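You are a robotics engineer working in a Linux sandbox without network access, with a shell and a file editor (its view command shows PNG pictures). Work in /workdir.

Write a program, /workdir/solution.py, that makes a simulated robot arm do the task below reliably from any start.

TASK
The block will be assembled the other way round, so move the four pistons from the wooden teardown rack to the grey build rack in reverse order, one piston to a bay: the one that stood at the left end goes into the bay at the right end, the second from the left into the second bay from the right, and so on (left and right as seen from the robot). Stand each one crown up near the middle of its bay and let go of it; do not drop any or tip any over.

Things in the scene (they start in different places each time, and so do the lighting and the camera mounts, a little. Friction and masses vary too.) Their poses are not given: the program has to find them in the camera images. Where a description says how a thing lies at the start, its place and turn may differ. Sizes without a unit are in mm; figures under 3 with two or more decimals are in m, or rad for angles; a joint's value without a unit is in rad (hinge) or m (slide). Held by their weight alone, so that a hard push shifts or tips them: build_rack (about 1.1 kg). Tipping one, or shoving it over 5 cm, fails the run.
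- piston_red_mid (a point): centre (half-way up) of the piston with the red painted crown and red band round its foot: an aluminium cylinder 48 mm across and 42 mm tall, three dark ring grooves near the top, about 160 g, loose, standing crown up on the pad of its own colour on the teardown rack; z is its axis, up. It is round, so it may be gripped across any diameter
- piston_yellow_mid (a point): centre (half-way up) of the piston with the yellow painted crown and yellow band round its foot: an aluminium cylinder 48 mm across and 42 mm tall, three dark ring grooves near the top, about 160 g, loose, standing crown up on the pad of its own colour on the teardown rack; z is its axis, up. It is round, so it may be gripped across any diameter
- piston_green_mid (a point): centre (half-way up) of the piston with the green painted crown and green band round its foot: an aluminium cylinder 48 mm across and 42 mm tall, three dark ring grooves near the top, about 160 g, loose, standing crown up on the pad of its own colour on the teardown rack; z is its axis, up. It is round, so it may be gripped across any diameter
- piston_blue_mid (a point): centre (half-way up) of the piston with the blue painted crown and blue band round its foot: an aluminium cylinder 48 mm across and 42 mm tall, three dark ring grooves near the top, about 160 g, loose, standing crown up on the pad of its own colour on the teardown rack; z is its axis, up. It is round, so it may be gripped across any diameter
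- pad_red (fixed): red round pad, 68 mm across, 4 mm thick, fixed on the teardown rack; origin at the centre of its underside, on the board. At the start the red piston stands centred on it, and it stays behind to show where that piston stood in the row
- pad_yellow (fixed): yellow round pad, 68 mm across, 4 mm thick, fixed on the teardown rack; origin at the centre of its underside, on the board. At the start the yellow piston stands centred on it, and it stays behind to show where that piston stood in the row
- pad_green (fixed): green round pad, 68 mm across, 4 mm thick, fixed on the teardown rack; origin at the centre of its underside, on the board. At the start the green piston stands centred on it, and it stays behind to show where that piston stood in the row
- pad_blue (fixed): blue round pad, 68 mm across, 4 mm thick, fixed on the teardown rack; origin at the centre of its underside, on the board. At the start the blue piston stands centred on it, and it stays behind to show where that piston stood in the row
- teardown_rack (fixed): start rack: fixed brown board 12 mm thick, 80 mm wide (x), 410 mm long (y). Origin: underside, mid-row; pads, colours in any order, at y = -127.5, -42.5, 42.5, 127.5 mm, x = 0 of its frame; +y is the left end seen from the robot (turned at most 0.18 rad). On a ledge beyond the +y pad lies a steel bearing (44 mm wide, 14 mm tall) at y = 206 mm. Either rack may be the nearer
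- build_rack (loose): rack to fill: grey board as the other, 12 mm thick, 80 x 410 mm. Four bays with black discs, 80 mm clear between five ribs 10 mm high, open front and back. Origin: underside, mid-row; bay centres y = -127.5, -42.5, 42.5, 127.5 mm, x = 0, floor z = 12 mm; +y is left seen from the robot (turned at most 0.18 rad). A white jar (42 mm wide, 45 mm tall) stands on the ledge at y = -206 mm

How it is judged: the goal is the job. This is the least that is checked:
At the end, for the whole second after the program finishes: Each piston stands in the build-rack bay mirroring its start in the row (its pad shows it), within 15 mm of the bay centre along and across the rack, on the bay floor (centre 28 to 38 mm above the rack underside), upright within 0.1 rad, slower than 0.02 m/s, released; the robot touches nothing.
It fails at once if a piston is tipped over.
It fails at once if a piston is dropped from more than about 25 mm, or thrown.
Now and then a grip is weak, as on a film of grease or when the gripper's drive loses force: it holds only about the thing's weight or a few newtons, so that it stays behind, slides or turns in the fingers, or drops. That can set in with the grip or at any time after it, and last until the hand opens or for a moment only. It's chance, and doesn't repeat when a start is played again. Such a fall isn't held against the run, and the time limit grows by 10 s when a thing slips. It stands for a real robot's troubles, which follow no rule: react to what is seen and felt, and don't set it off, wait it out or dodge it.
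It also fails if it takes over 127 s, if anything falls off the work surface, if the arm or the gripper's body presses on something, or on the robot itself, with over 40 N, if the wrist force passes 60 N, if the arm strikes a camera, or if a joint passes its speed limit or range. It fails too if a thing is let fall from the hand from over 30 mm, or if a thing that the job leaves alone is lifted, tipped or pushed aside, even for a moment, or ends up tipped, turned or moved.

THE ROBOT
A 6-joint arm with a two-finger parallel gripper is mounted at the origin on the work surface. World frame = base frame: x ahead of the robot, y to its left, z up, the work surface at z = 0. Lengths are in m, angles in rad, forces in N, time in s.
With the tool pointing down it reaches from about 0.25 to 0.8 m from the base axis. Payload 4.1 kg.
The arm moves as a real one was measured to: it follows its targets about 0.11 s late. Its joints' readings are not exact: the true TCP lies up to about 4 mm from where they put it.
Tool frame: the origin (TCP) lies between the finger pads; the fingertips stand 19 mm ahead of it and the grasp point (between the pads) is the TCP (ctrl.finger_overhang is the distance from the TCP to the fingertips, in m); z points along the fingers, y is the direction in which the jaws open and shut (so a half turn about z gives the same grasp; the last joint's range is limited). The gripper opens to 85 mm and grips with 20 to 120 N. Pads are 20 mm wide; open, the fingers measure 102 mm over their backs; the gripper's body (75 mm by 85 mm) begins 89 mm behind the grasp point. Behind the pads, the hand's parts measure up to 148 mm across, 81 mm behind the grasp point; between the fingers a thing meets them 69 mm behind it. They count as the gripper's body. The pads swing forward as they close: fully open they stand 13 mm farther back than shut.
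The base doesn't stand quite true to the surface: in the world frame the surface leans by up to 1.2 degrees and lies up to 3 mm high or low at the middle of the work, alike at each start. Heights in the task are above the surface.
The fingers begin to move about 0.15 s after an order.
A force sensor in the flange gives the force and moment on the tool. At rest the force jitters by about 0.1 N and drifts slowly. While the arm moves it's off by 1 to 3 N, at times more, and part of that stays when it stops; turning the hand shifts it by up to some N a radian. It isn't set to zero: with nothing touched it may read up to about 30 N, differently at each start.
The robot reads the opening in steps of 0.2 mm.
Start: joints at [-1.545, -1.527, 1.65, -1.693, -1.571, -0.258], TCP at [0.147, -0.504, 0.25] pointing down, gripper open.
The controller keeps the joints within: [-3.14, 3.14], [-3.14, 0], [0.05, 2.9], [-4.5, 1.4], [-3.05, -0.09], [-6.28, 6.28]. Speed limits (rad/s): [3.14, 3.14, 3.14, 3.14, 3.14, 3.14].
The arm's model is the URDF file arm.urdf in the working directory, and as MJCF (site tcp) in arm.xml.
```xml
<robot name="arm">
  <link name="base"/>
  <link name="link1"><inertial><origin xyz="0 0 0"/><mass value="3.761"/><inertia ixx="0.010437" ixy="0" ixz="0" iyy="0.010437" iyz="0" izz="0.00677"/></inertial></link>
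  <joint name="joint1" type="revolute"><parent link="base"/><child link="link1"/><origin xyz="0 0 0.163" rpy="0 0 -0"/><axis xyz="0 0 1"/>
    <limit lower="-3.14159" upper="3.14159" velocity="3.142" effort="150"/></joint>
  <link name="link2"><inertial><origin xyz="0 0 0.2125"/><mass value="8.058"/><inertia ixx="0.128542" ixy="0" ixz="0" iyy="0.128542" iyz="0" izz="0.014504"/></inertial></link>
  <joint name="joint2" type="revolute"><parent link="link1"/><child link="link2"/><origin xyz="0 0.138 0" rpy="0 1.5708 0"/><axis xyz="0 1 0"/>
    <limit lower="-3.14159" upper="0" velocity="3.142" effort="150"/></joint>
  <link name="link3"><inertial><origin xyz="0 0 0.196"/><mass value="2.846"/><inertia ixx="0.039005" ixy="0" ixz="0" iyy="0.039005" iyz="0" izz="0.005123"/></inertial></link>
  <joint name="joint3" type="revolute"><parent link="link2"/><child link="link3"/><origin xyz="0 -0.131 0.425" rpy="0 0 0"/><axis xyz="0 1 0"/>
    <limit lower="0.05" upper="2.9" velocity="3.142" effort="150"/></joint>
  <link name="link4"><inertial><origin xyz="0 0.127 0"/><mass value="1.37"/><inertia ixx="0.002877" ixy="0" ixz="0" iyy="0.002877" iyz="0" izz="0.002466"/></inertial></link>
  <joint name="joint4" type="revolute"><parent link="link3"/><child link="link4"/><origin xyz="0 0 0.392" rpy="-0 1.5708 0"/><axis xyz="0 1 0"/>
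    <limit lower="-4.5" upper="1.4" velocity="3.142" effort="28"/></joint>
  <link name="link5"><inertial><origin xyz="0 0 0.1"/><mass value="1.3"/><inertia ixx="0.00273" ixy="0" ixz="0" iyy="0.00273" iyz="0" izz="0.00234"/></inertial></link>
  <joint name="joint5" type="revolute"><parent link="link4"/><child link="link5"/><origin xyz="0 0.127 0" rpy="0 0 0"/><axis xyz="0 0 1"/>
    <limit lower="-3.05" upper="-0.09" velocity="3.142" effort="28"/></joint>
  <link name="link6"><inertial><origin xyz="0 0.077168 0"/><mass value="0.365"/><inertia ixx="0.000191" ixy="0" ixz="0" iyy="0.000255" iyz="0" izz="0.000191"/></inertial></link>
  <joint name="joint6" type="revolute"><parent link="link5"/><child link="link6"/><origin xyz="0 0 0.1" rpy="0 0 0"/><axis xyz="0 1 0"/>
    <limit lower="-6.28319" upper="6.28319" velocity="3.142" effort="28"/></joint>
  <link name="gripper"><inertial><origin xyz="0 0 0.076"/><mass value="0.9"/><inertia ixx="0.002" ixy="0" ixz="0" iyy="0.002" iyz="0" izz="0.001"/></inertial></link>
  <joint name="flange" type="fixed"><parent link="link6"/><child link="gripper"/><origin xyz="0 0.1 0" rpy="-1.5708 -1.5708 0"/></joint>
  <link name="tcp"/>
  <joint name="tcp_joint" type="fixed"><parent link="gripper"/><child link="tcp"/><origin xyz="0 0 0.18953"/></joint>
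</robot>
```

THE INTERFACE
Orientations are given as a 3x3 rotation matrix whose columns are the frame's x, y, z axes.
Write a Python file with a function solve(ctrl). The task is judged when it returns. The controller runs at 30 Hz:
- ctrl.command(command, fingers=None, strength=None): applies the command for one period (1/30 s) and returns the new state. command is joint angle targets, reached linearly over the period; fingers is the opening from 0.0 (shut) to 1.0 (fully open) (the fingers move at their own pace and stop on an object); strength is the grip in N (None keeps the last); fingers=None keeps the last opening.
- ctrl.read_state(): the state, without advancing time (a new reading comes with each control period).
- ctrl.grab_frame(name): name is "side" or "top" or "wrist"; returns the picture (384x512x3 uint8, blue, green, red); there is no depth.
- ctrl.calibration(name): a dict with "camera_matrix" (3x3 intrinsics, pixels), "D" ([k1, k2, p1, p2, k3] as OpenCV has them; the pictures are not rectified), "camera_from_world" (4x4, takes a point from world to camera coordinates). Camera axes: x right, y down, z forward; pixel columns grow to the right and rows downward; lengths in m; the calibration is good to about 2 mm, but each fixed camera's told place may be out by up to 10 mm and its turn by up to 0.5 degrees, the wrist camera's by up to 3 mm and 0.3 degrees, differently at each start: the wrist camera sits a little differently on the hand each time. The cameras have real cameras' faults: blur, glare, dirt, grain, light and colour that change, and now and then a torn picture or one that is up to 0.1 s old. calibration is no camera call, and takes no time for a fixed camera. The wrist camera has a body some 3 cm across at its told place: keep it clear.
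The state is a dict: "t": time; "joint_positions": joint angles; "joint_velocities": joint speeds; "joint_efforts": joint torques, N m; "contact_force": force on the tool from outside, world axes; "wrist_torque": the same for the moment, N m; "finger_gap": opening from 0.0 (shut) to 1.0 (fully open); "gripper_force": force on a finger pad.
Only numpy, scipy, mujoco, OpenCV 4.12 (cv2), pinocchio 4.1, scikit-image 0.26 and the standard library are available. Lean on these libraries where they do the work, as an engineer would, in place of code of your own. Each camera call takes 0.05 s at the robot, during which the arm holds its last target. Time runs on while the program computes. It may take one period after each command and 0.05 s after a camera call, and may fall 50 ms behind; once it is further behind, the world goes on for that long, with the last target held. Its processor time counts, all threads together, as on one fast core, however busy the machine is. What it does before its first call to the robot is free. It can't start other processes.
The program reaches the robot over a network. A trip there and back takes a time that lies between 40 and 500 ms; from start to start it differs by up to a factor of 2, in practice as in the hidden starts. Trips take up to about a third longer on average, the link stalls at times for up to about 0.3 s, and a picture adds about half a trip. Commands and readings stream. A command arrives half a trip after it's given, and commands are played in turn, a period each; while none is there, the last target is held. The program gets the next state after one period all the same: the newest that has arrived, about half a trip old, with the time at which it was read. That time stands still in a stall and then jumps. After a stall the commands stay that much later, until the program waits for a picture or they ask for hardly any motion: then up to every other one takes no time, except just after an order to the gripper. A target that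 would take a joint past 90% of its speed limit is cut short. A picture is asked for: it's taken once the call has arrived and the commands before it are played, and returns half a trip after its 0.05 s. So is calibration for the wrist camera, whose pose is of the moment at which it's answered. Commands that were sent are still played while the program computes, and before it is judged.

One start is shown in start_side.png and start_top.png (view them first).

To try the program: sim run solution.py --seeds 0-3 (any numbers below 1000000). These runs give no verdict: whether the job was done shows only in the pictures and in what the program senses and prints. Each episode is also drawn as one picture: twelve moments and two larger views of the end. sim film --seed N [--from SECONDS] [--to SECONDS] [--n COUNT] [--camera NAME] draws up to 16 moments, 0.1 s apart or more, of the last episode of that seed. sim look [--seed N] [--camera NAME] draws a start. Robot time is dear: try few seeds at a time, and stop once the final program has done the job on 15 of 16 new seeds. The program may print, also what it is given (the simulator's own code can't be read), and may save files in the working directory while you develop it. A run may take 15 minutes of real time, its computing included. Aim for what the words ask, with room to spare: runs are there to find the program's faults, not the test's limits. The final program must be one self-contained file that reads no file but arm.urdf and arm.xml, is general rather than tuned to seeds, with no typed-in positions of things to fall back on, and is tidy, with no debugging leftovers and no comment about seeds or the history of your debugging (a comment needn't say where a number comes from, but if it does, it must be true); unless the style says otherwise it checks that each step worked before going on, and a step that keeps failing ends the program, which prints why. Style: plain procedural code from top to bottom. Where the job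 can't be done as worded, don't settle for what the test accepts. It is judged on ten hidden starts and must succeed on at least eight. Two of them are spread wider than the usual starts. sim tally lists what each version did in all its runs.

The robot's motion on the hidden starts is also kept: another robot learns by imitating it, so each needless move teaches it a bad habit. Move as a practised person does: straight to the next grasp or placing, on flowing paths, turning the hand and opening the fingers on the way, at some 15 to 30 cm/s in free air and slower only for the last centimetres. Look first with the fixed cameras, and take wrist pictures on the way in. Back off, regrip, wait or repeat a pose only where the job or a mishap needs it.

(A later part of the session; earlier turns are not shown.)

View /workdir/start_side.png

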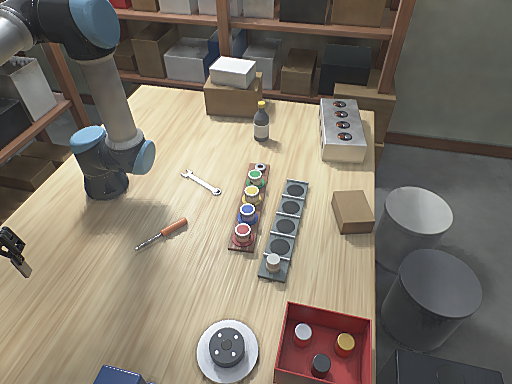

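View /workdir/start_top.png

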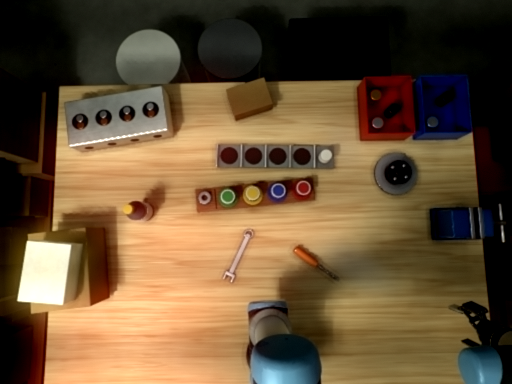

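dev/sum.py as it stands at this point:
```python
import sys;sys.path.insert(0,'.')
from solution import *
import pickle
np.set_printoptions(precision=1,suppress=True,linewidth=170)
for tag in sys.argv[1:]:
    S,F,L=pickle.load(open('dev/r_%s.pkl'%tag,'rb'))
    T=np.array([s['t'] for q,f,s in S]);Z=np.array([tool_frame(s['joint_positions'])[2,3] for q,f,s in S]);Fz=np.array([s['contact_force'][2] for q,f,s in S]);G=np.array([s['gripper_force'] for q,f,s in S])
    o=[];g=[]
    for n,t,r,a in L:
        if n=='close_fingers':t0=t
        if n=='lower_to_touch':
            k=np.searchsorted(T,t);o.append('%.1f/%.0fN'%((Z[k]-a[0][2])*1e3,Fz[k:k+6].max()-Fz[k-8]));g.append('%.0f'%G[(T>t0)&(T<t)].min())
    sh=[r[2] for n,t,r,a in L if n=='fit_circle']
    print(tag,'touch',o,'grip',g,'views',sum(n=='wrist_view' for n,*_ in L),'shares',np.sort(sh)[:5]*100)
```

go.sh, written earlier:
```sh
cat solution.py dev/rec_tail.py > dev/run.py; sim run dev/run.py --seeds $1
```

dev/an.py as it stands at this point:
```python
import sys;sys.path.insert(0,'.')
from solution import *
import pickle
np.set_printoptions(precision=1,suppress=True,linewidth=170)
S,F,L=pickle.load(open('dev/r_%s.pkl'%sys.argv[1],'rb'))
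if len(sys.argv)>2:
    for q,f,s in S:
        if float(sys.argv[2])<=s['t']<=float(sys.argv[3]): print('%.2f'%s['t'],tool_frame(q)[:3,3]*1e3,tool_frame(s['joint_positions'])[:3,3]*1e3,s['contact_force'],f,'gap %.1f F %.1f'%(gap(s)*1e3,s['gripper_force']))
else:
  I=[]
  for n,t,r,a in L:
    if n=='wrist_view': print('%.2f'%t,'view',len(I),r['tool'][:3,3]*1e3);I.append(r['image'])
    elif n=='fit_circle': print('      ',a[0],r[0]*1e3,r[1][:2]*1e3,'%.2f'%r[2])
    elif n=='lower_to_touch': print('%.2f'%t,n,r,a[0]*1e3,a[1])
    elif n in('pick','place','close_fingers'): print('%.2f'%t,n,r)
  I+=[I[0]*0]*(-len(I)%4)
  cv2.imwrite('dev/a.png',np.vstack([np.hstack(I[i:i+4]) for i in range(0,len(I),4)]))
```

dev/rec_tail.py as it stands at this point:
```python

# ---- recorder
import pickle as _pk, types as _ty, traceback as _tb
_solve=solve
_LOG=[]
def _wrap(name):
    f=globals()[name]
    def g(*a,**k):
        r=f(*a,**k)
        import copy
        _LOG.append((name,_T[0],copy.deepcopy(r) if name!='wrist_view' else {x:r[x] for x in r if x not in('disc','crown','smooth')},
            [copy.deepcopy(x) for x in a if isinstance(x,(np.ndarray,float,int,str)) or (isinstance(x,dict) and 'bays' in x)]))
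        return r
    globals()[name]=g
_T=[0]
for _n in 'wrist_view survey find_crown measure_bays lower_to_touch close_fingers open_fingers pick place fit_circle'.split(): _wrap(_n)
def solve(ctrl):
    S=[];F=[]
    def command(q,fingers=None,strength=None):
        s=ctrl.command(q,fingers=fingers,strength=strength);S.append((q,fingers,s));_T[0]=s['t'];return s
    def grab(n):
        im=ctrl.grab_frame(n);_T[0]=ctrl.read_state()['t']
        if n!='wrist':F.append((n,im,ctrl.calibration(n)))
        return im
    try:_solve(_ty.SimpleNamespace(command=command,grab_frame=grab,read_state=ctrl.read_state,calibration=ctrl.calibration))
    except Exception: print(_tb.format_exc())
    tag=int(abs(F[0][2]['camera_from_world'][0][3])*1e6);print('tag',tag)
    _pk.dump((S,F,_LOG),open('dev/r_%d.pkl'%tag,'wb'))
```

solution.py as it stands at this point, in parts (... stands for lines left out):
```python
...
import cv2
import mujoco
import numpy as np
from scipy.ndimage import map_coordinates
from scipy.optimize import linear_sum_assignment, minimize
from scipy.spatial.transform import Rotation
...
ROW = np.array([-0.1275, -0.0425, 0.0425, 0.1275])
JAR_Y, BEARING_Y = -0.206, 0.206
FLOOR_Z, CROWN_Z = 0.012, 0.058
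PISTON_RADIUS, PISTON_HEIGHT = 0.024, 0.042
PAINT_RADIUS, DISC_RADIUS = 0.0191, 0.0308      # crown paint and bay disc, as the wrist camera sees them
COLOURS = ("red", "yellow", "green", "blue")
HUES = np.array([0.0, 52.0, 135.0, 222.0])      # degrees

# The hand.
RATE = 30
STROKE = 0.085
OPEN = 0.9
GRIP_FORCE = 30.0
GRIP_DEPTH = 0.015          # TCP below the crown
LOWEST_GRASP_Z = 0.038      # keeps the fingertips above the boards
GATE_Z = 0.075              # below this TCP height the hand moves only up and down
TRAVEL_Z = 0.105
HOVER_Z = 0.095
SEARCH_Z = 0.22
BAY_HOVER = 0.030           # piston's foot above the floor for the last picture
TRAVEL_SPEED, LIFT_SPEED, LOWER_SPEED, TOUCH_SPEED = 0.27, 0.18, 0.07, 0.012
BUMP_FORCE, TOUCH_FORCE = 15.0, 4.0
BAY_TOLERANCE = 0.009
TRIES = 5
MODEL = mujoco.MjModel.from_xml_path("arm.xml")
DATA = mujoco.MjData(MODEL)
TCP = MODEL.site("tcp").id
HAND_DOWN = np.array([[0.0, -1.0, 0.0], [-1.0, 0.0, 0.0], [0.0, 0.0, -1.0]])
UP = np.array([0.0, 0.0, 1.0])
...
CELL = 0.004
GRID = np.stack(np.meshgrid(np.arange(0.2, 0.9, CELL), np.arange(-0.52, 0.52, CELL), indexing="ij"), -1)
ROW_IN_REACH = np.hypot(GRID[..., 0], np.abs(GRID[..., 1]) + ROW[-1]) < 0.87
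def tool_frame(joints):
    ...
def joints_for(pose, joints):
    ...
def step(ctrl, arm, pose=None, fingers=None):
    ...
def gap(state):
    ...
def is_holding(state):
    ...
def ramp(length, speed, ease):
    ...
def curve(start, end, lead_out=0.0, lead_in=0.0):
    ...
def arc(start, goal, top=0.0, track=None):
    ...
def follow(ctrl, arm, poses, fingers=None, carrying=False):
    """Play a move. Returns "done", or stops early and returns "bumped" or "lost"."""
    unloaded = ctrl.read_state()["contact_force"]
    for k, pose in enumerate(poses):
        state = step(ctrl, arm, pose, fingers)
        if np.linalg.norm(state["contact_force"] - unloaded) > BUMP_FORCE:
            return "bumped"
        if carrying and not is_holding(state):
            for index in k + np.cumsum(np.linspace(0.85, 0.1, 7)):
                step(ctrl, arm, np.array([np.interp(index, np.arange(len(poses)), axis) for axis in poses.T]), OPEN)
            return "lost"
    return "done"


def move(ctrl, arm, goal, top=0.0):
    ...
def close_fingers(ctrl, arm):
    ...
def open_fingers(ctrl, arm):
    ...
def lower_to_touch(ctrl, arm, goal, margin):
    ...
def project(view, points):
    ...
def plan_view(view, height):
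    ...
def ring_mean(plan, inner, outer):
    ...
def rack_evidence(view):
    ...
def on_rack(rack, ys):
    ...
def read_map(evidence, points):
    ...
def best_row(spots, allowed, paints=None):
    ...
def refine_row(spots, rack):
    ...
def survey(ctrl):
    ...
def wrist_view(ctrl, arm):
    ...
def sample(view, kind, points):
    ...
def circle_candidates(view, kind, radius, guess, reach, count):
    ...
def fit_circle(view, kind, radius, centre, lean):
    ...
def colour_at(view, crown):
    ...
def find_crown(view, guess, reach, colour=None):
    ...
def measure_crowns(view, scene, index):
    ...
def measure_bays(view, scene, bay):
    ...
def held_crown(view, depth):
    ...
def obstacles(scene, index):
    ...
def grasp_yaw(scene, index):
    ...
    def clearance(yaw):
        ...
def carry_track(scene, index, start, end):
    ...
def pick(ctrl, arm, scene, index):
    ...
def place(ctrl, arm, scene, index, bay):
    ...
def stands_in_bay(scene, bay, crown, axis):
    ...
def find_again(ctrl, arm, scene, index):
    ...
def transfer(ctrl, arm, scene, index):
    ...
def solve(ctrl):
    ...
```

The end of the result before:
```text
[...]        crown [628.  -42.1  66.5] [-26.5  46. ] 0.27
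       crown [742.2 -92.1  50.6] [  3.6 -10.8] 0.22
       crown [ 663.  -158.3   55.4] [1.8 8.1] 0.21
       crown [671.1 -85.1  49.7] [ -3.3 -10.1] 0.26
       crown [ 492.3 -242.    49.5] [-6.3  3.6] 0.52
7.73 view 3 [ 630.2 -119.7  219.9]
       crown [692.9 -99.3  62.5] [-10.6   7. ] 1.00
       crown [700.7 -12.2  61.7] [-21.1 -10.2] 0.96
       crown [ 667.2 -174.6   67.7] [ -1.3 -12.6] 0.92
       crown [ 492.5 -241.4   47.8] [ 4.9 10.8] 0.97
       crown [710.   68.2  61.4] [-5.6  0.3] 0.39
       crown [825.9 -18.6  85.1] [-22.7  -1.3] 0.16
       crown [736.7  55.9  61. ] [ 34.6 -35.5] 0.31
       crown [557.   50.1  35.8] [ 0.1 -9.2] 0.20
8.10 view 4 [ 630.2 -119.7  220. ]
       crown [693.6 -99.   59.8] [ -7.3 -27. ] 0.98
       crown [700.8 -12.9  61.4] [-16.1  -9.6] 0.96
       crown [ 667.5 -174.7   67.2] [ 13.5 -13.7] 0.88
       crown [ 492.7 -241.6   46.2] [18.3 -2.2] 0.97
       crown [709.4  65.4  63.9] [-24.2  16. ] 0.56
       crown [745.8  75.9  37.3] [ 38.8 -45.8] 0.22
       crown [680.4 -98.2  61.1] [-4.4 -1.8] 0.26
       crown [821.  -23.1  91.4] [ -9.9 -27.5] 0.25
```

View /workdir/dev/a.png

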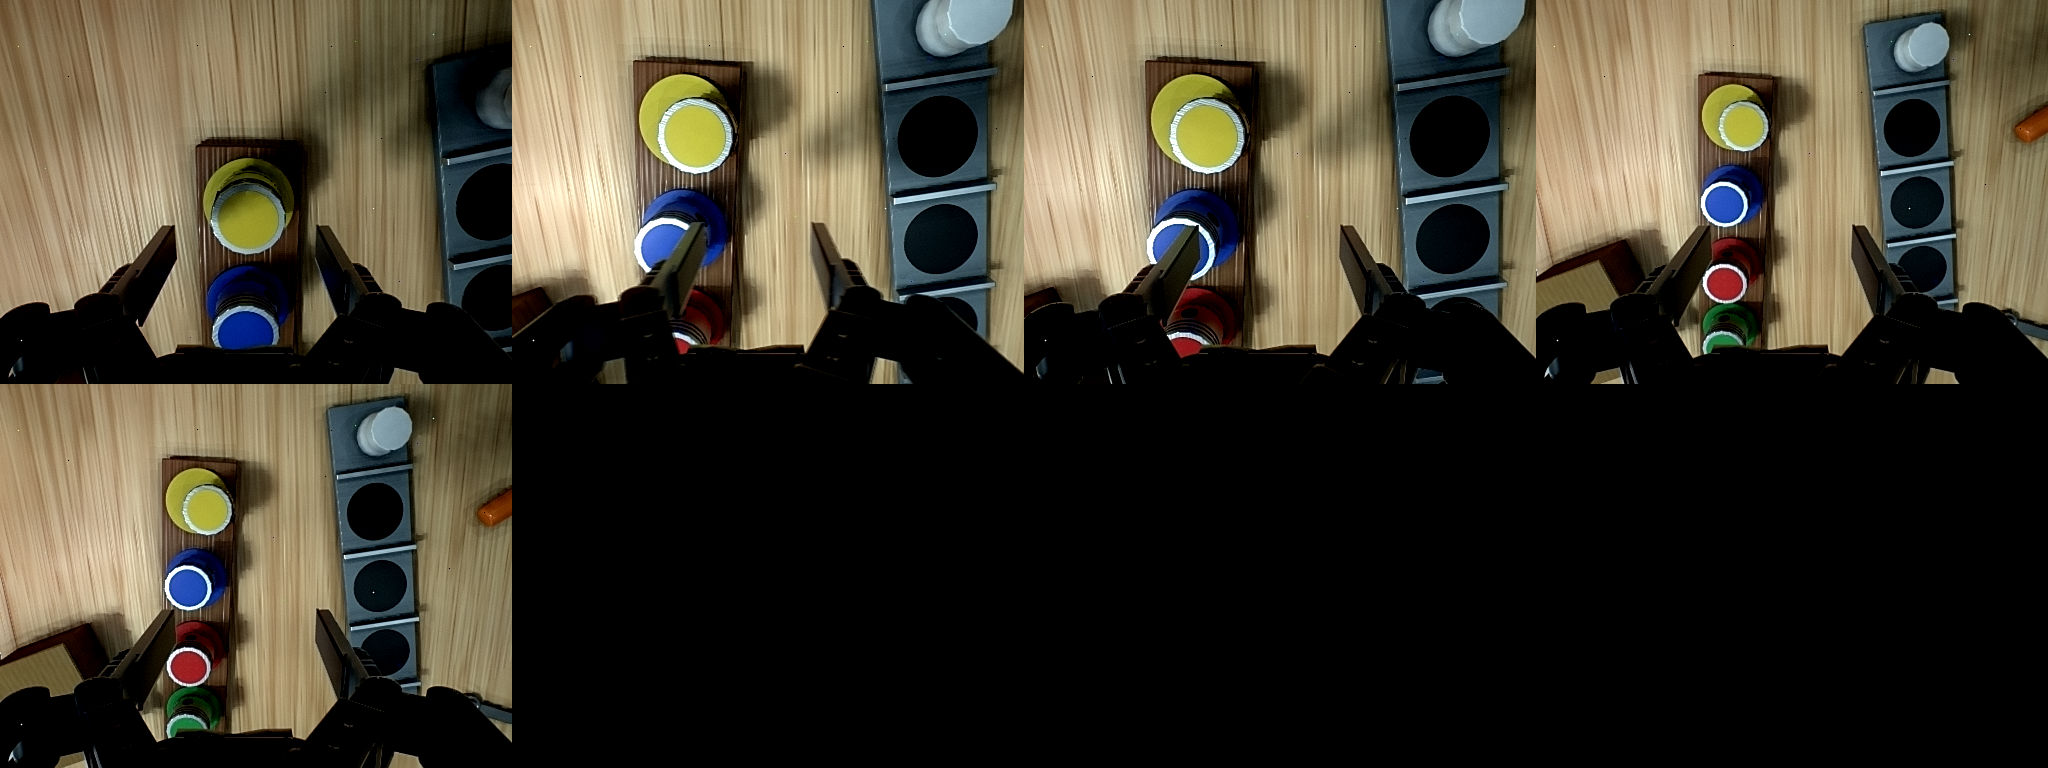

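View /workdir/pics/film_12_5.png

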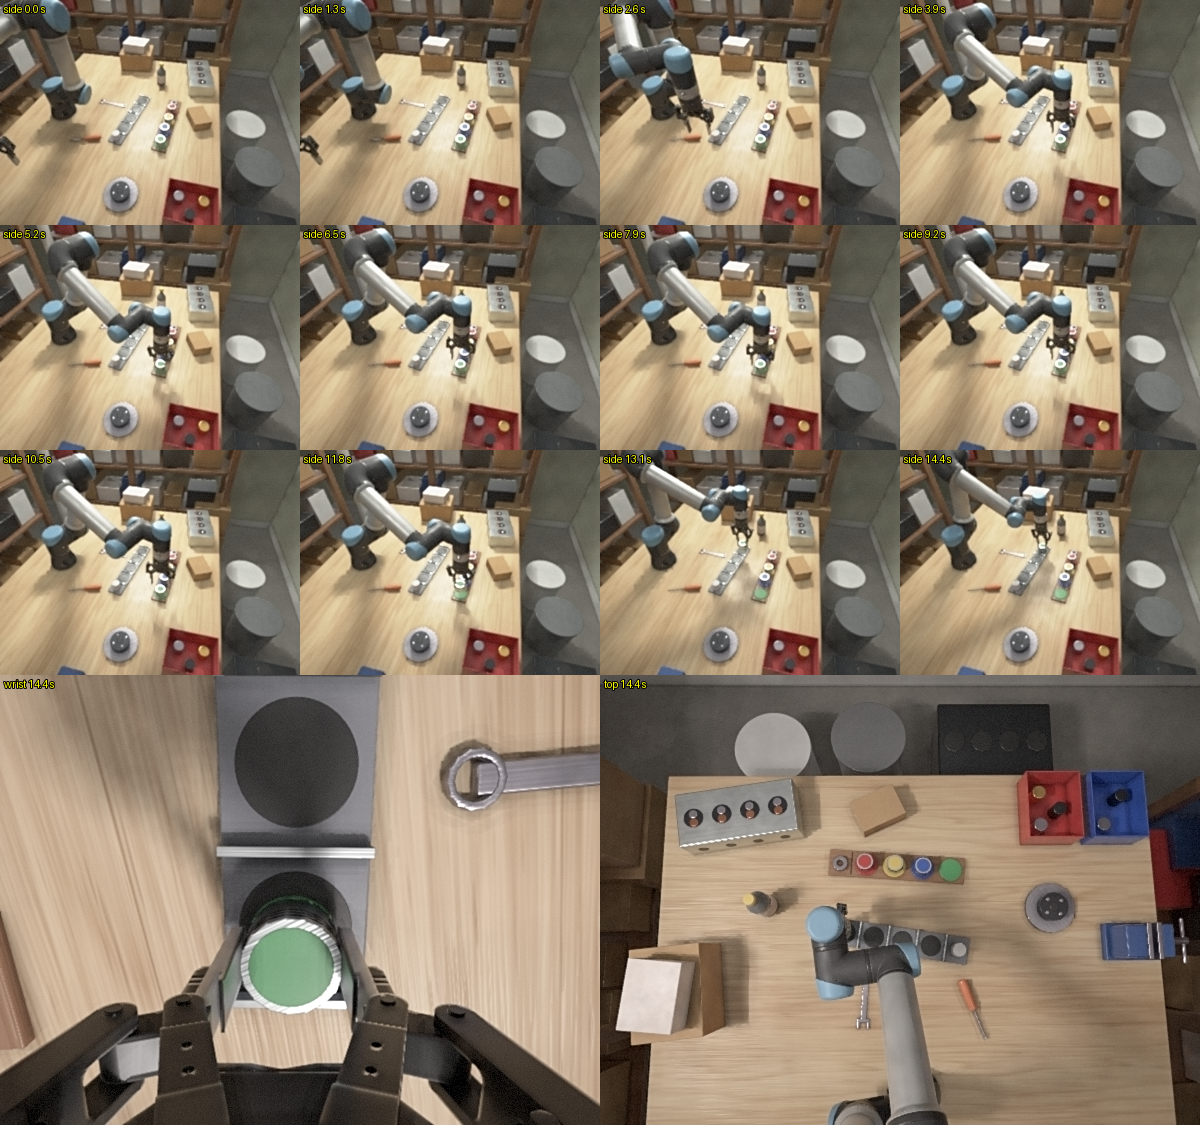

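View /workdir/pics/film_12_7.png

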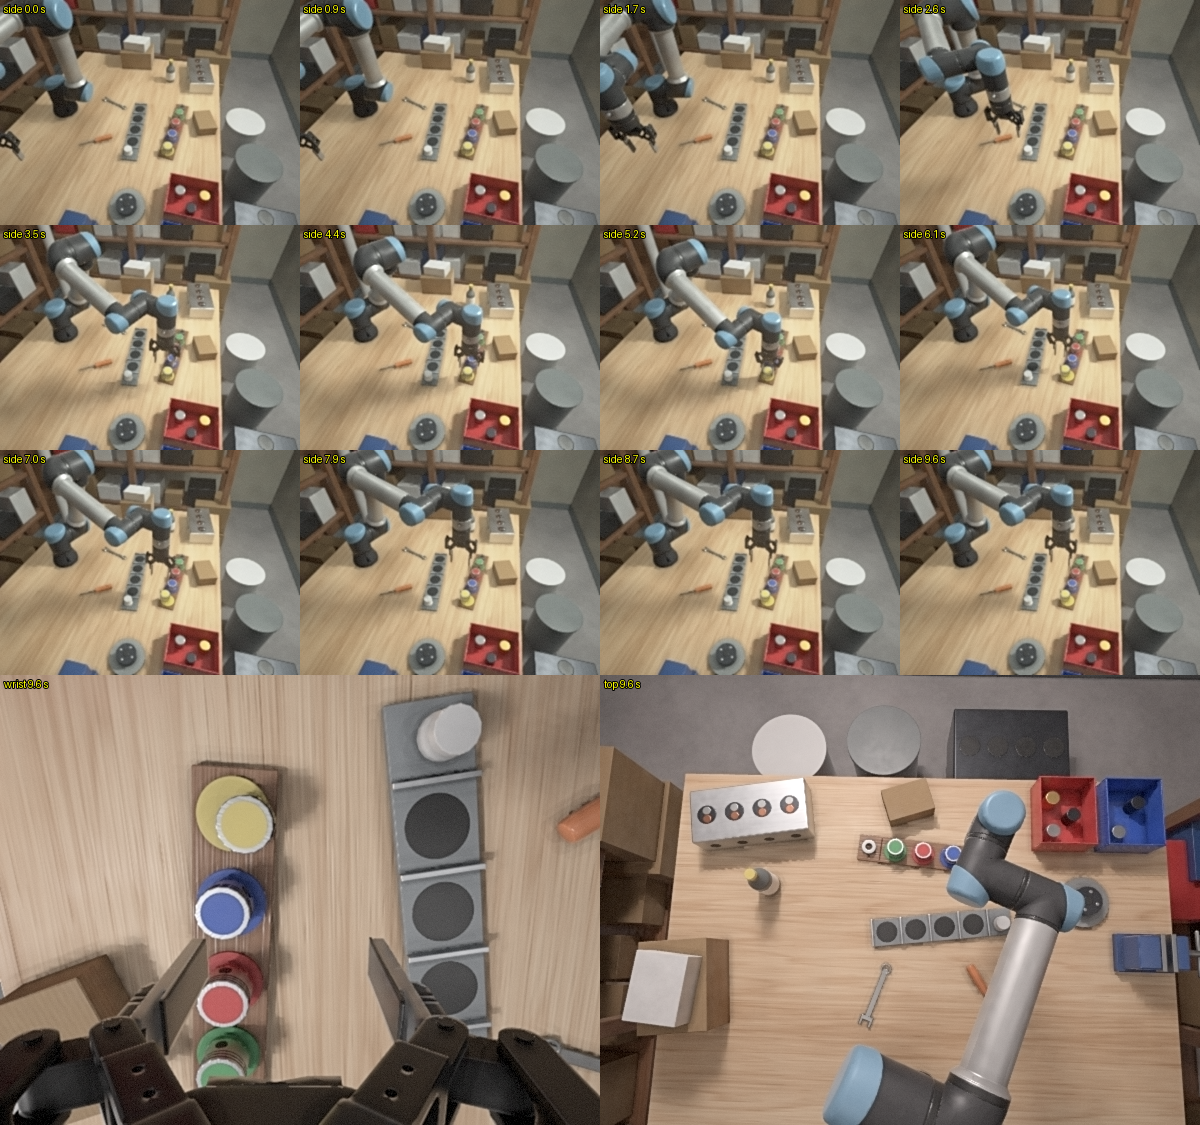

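```bash
cd /workdir; python3 dev/an.py 45669 4 8 | awk '$NF<28 && $NF>0' ; python3 dev/an.py 45669 | head -12; sed -i 's/except Exception: print/except BaseException: print/' dev/rec_tail.py; cat > dev/t6.py <<'E'
import sys;sys.path.insert(0,'.')
from solution import *
import pickle,glob
np.set_printoptions(precision=1,suppress=True,linewidth=170)
for f in sorted(glob.glob('dev/r_*.pkl')):
    S,F,L=pickle.load(open(f,'rb'))
    print(f,[r['colours'] for n,t,r,a in L if n=='survey'])
    for n,t,r,a in L:
        if n=='wrist_view':v=r
        if n=='find_crown' and r is not None:
            p=np.median(cv2.remap(v['image'],project(v,r[0]+np.array([[(x, y, 0) for x in (-0.008, 0, 0.008)] for y in (-0.008, 0, 0.008)])),None,1),axis=(0,1))
            h=cv2.cvtColor(np.float32([[p]])/255,cv2.COLOR_BGR2HSV)[0,0]
            print('%d/%.1f/%.0f'%(h[0],h[1],r[0][2]*1e3),end=' ')
    print()
E
python3 dev/t6.py; sim film --seed 5 --from 13.6 --to 14.4 --n 8 --camera wrist
```

```text
4.97 [456.5 -79.   40.7] [456.4 -79.   40.7] [-9.5  0.2 -2.2] 0.0 gap 48.3 F 0.1
5.90 [533.8   2.3 105. ] [476.2 -67.  103.2] [-11.4  -1.4  -3.6] None gap 46.8 F 18.6
5.92 [539.    9.4 105. ] [480.2 -63.3 103.9] [-11.   -2.2  -4.1] None gap 47.0 F 12.6
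5.97 [544.1  16.5 105. ] [487.1 -56.2 104.6] [-9.3 -1.2 -4.5] None gap 47.0 F 11.1
3.67 view 0 [448.  -71.9  95. ]
       crown [456.5 -79.   55.7] [ 1.2 -8.5] 1.00
       crown [469.1   6.4  55. ] [ 2.1 19.1] 0.62
5.00 close_fingers True
5.00 pick done
7.33 view 1 [622.1 132.9  68.8]
       disc [611.7  51.    7.6] [-0.  0.] 1.00
       crown [621.9 132.   75.8] [14.4  8.1] 1.00
8.33 lower_to_touch done [622.5 136.6  43. ] 0.006
8.75 view 2 [622.5 136.6  44.1]
       crown [622.1 135.5  50.5] [ -1.8 -11.3] 1.00
8.75 place done
dev/r_18671.pkl [array([0, 1, 3, 2])]
359/0.8/60 359/0.8/83 0/0.7/55 49/0.7/59 224/0.9/60 50/0.7/59 49/0.7/58 225/0.9/59 50/0.7/83 49/0.7/56 225/0.8/60 225/0.8/58 132/0.7/58 223/0.8/85 226/0.7/56 135/0.7/86 134/0.7/58 
dev/r_23545.pkl [array([2, 0, 3, 1])]
120/0.6/60 10/0.5/56 133/0.3/82 133/0.3/52 3/0.4/83 0/0.4/53 222/0.6/57 59/0.2/50 224/0.4/80 227/0.6/53 42/0.6/57 43/0.7/83 43/0.7/54 
dev/r_35471.pkl [array([0, 2, 1, 3])]
2/0.7/56 117/0.5/55 3/0.6/87 2/0.4/51 116/0.5/86 116/0.4/52 59/0.5/55 228/0.6/54 59/0.5/85 59/0.3/51 229/0.6/83 228/0.5/55 
dev/r_36549.pkl [array([2, 3, 0, 1])]
59/0.7/61 
dev/r_40650.pkl [array([0, 3, 1, 2])]
0/0.9/61 228/0.9/58 0/0.9/83 0/0.8/53 226/0.9/83 227/0.8/54 40/0.8/61 128/0.6/58 39/0.8/81 39/0.8/56 127/0.7/84 127/0.7/56 
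dev/r_45669.pkl [array([3, 2, 1, 0])]
220/1.0/56 129/0.9/55 221/0.9/76 221/0.8/51 128/0.8/80 127/0.8/52 49/0.8/54 49/0.9/79 48/0.9/52 2/1.0/54 0/1.0/80 0/1.0/53 
dev/r_60383.pkl [array([1, 0, 3, 2])]
57/0.9/56 0/1.0/56 52/0.9/88 52/0.8/52 0/1.0/84 0/1.0/53 225/1.0/56 129/1.0/56 228/1.0/60 225/1.0/59 224/1.0/81 222/1.0/54 131/1.0/56 132/1.0/85 131/0.9/55 
picture: /workdir/pics/part_1_5.png
```

```bash
cd /workdir; python3 - <<'E'
s=open('solution.py').read()
s=s.replace("GRIP_FORCE = 30.0","GRIP_FORCE = 20.0")
s=s.replace('''    unloaded = ctrl.read_state()["contact_force"]
    for k, pose in enumerate(poses):
        state = step(ctrl, arm, pose, fingers)
        if np.linalg.norm(state["contact_force"] - unloaded) > BUMP_FORCE:
''','''    forces = []
    for k, pose in enumerate(poses):
        state = step(ctrl, arm, pose, fingers)
        forces.append(state["contact_force"])
        if k > 12 and np.linalg.norm(forces[-1] - np.median(forces[-12:], axis=0)) > BUMP_FORCE:
''')
open('solution.py','w').write(s)
E
sh dev/go.sh 5 | tee dev/out.txt; T=$(grep tag dev/out.txt | awk '{print $2}'); python3 dev/sum.py $T; python3 dev/an.py $T; python3 - <<'E'
import sys;sys.path.insert(0,'.')
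from solution import *
import pickle
S,F,L=pickle.load(open('dev/r_36549.pkl','rb'))
sc=[r for n,t,r,a in L if n=='survey'][0];print(sc)
for n,im,c in F[2:]:
    e=rack_evidence(dict(c,image=im));print(np.array([read_map(p,on_rack(sc['teardown'],ROW)) for p in cv2.split(e[1])]).T.round(2))
cv2.imwrite('dev/b.png',np.hstack([F[0][1],F[3][1]]))
E
```

View /workdir/dev/a.png

View /workdir/dev/b.png

```text
seed 5: ran (30.75 s, 0.25 s of it while the program computed)
  peaks (forces smoothed over 0.04 s; joint_speed as a share of its limit): {'wrist_N': 27.89, 'joint_speed': 0.25}
  printed:
    green piston stands in bay 4 from the right, 0.2 mm off its centre
    blue piston stands in bay 3 from the right, 0.6 mm off its centre
    yellow piston stands in bay 2 from the right, 0.5 mm off its centre
    red piston stands in bay 1 from the right, 0.5 mm off its centre
    all four pistons are in the build rack
    tag 43100
seed 5 drawn, picture: /workdir/pics/film_13_5.png
1 run
43100 touch ['1.7/26N', '1.2/28N', '2.1/34N', '0.4/34N'] grip ['22', '22', '22', '22'] views 12 shares [13.5 39.6 44.8 61.5 66.7]
3.96 view 0 [ 640.  -120.1   95. ]
       crown [ 639.5 -128.1   60. ] [ 2.1 -5.2] 0.98
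       crown [645.7 -51.4  53.4] [-11.6  -7.1] 0.14
5.03 close_fingers True
5.03 pick done
7.43 view 1 [455.3 187.9  68.9]
       disc [442.3 108.4   7.1] [-0. -0.] 0.61
       crown [454.4 187.9  82.1] [-8.6 -9.3] 0.97
8.44 lower_to_touch done [456.9 191.8  36.3] 0.006
8.86 view 2 [456.9 191.8  38.1]
       crown [456.1 192.1  50.4] [-10.6 -25.3] 0.99
8.86 place done
10.97 view 3 [646.1 -43.3  95. ]
       crown [646.5 -41.6  57.9] [-8.4 -4.4] 1.00
       crown [655.9  37.7  59. ] [-22.2  -3.3] 0.40
12.04 close_fingers True
12.04 pick done
14.09 view 4 [442.1 108.4  64.1]
       disc [428.   24.3   7.2] [ 0. -0.] 0.71
       crown [441.3 108.8  77.7] [-11.2  -7.5] 1.00
15.09 lower_to_touch done [442.6 107.6  35.8] 0.006
15.63 view 5 [442.6 107.6  37.1]
       crown [441.8 107.9  50.9] [-15.   -6.5] 1.00
15.63 place done
17.45 view 6 [652.7  41.4  95. ]
       crown [655.5  40.   58.2] [-12.9  -5. ] 0.78
       crown [661.2 128.   55.7] [3.3 8. ] 0.45
18.55 close_fingers True
18.55 pick done
20.52 view 7 [427.8  24.4  64.1]
       disc [413.7 -59.7   9.8] [-0. -0.] 0.67
       crown [427.   24.8  77.3] [-12.4  -4.9] 0.85
21.43 lower_to_touch done [428.3  23.7  36.3] 0.006
21.84 view 8 [428.3  23.7  38.5]
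       crown [427.6  24.2  51.5] [ -9.6 -10.9] 0.93
21.84 place done
23.79 view 9 [659.4 126.2  95. ]
       crown [661.  129.1  56.4] [-8.9 -7.4] 1.00
24.86 close_fingers True
24.86 pick done
27.10 view 10 [413.5 -59.6  66.9]
       crown [412.6 -59.7  81.5] [-7.6  1.4] 1.00
28.17 lower_to_touch done [414.3 -59.5  37.4] 0.006
28.57 view 11 [414.3 -59.6  38. ]
       crown [413.3 -59.4  52.1] [-10.2  -7.5] 0.99
28.57 place done
{'teardown': array([ 0.69601294, -0.05432006, -0.09411581]), 'build': array([ 0.47696718, -0.03753317,  0.11810141]), 'colours': array([2, 3, 0, 1]), 'crowns': array([[ 0.68403089, -0.18125579,  0.058     ],
       [ 0.69201892, -0.09663197,  0.058     ],
       [ 0.70000696, -0.01200815,  0.058     ],
       [ 0.707995  ,  0.07261567,  0.058     ]]), 'crown_measured': array([False, False, False, False]), 'bays': array([[ 0.49199013, -0.16414502,  0.012     ],
       [ 0.48197483, -0.07973712,  0.012     ],
       [ 0.47195953,  0.00467078,  0.012     ],
       [ 0.46194423,  0.08907869,  0.012     ]]), 'bay_measured': array([False, False, False, False])}
[[0.   0.02 0.18 0.  ]
 [0.   0.   0.   0.52]
 [0.   0.   0.   0.  ]
 [0.   0.   0.07 0.18]]
[[0.   0.12 0.09 0.  ]
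 [0.   0.02 0.   0.29]
 [0.16 0.01 0.   0.11]
 [0.   0.   0.13 0.03]]
```

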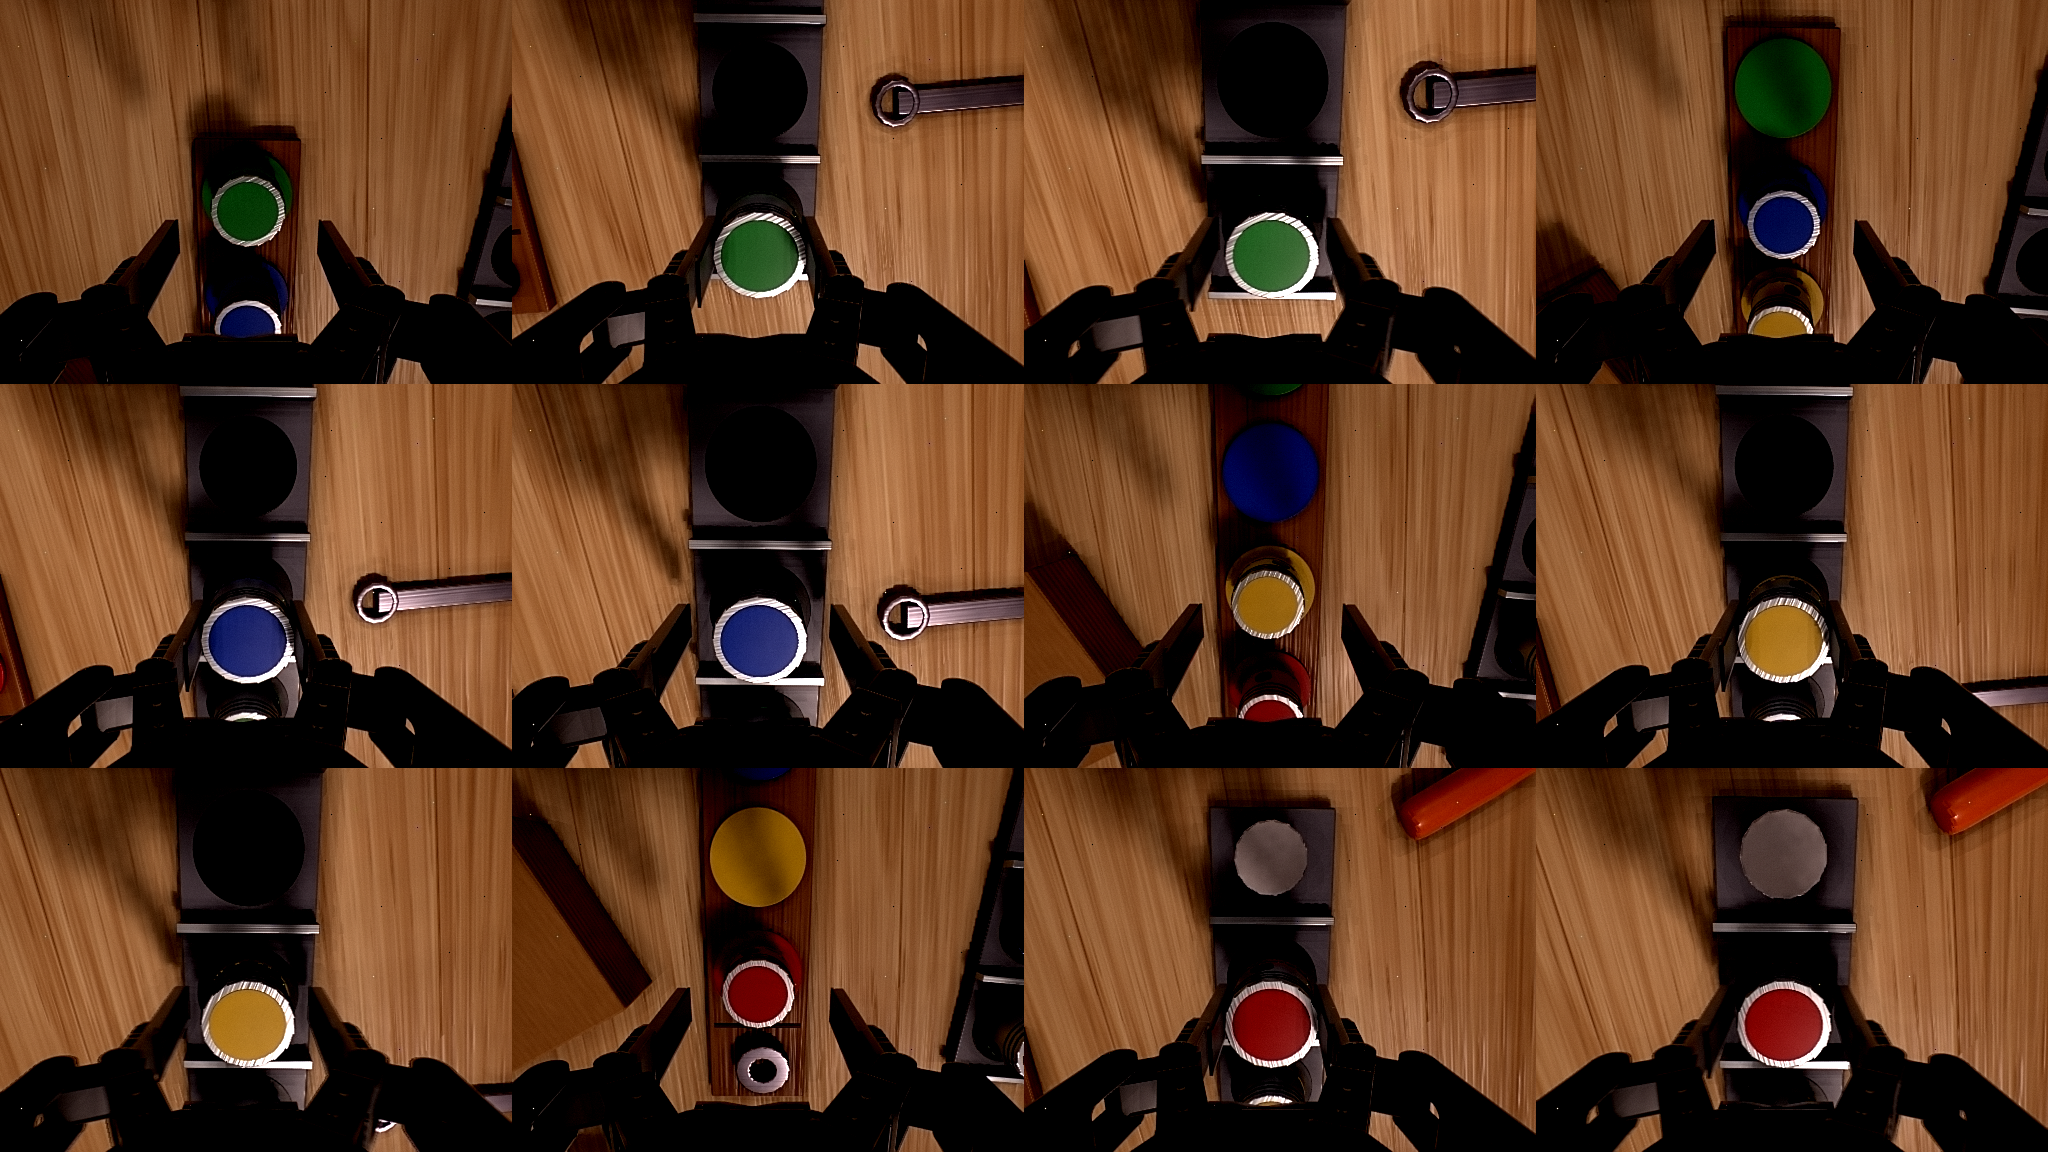

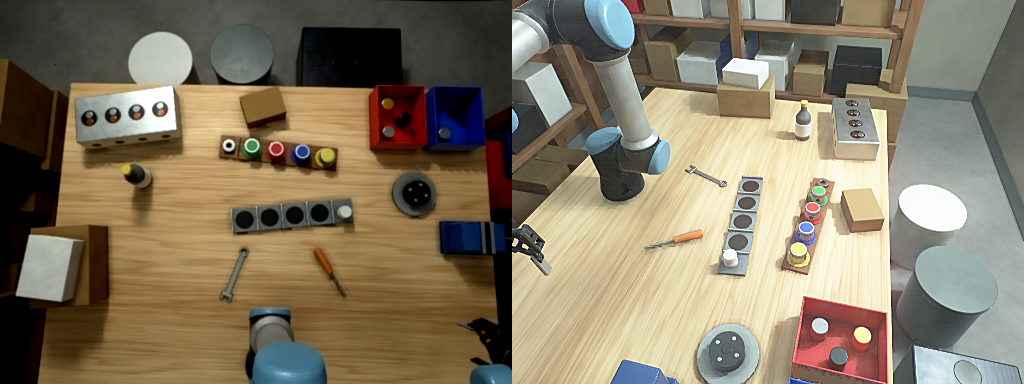

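```bash
cd /workdir; python3 dev/an.py 23545
```

View /workdir/dev/a.png

```text
3.73 view 0 [ 527.9 -112.5   95. ]
       crown [ 517.5 -117.1   59.8] [-6.1 -6.2] 1.00
       crown [530.2 -31.1  55.6] [-1.6 -1.5] 0.81
4.87 close_fingers True
4.87 pick done
7.27 view 1 [702.  171.5  68.8]
       disc [690.6  91.6  10. ] [ 0. -0.] 1.00
       crown [701.3 171.4  82. ] [-3.9 16.4] 1.00
8.33 lower_to_touch done [703.9 176.4  39.2] 0.006
8.77 view 2 [703.9 176.4  40. ]
       crown [703.3 176.7  52.3] [-7.4 -7.2] 1.00
8.77 place done
11.27 close_fingers True
11.27 pick done
13.23 view 3 [690.5  91.6  66.8]
       disc [676.7   7.6   9.2] [-0. -0.] 1.00
       crown [689.7  91.   83.4] [-6.3 15.2] 1.00
14.30 lower_to_touch done [691.1  92.8  35.8] 0.006
14.77 view 4 [691.1  92.8  37. ]
       crown [690.4  92.6  52.7] [-7.  -8.1] 1.00
14.77 place done
16.38 view 5 [541.5  51.2  95.1]
       crown [543.6  51.4  57.4] [-2.   3.3] 1.00
       crown [555.2 140.5  50.5] [ 1.9 15.8] 0.67
17.61 close_fingers True
17.61 pick done
19.43 view 6 [676.6   7.6  66. ]
       disc [662.6 -76.5  11.5] [-0.  0.] 1.00
       crown [676.    7.7  80. ] [3.9 5.7] 1.00
20.33 lower_to_touch done [677.5   7.7  37.4] 0.006
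20.77 view 7 [677.5   7.7  40. ]
       crown [676.5   8.2  53.1] [-7.8 -9.7] 1.00
20.77 place done
22.39 view 8 [553.5 135.3  95.1]
       crown [554.1 137.6  57. ] [ 1.5 -8.9] 0.94
23.49 close_fingers True
23.49 pick done
25.54 view 9 [662.5 -76.4  68.4]
       crown [661.8 -76.6  82.5] [ 6.4 -2.3] 0.92
26.58 lower_to_touch done [663.6 -76.4  39.6] 0.006
27.01 view 10 [663.6 -76.4  40.7]
       crown [662.9 -76.1  54. ] [-7.4 -8.8] 0.92
27.01 place done
```

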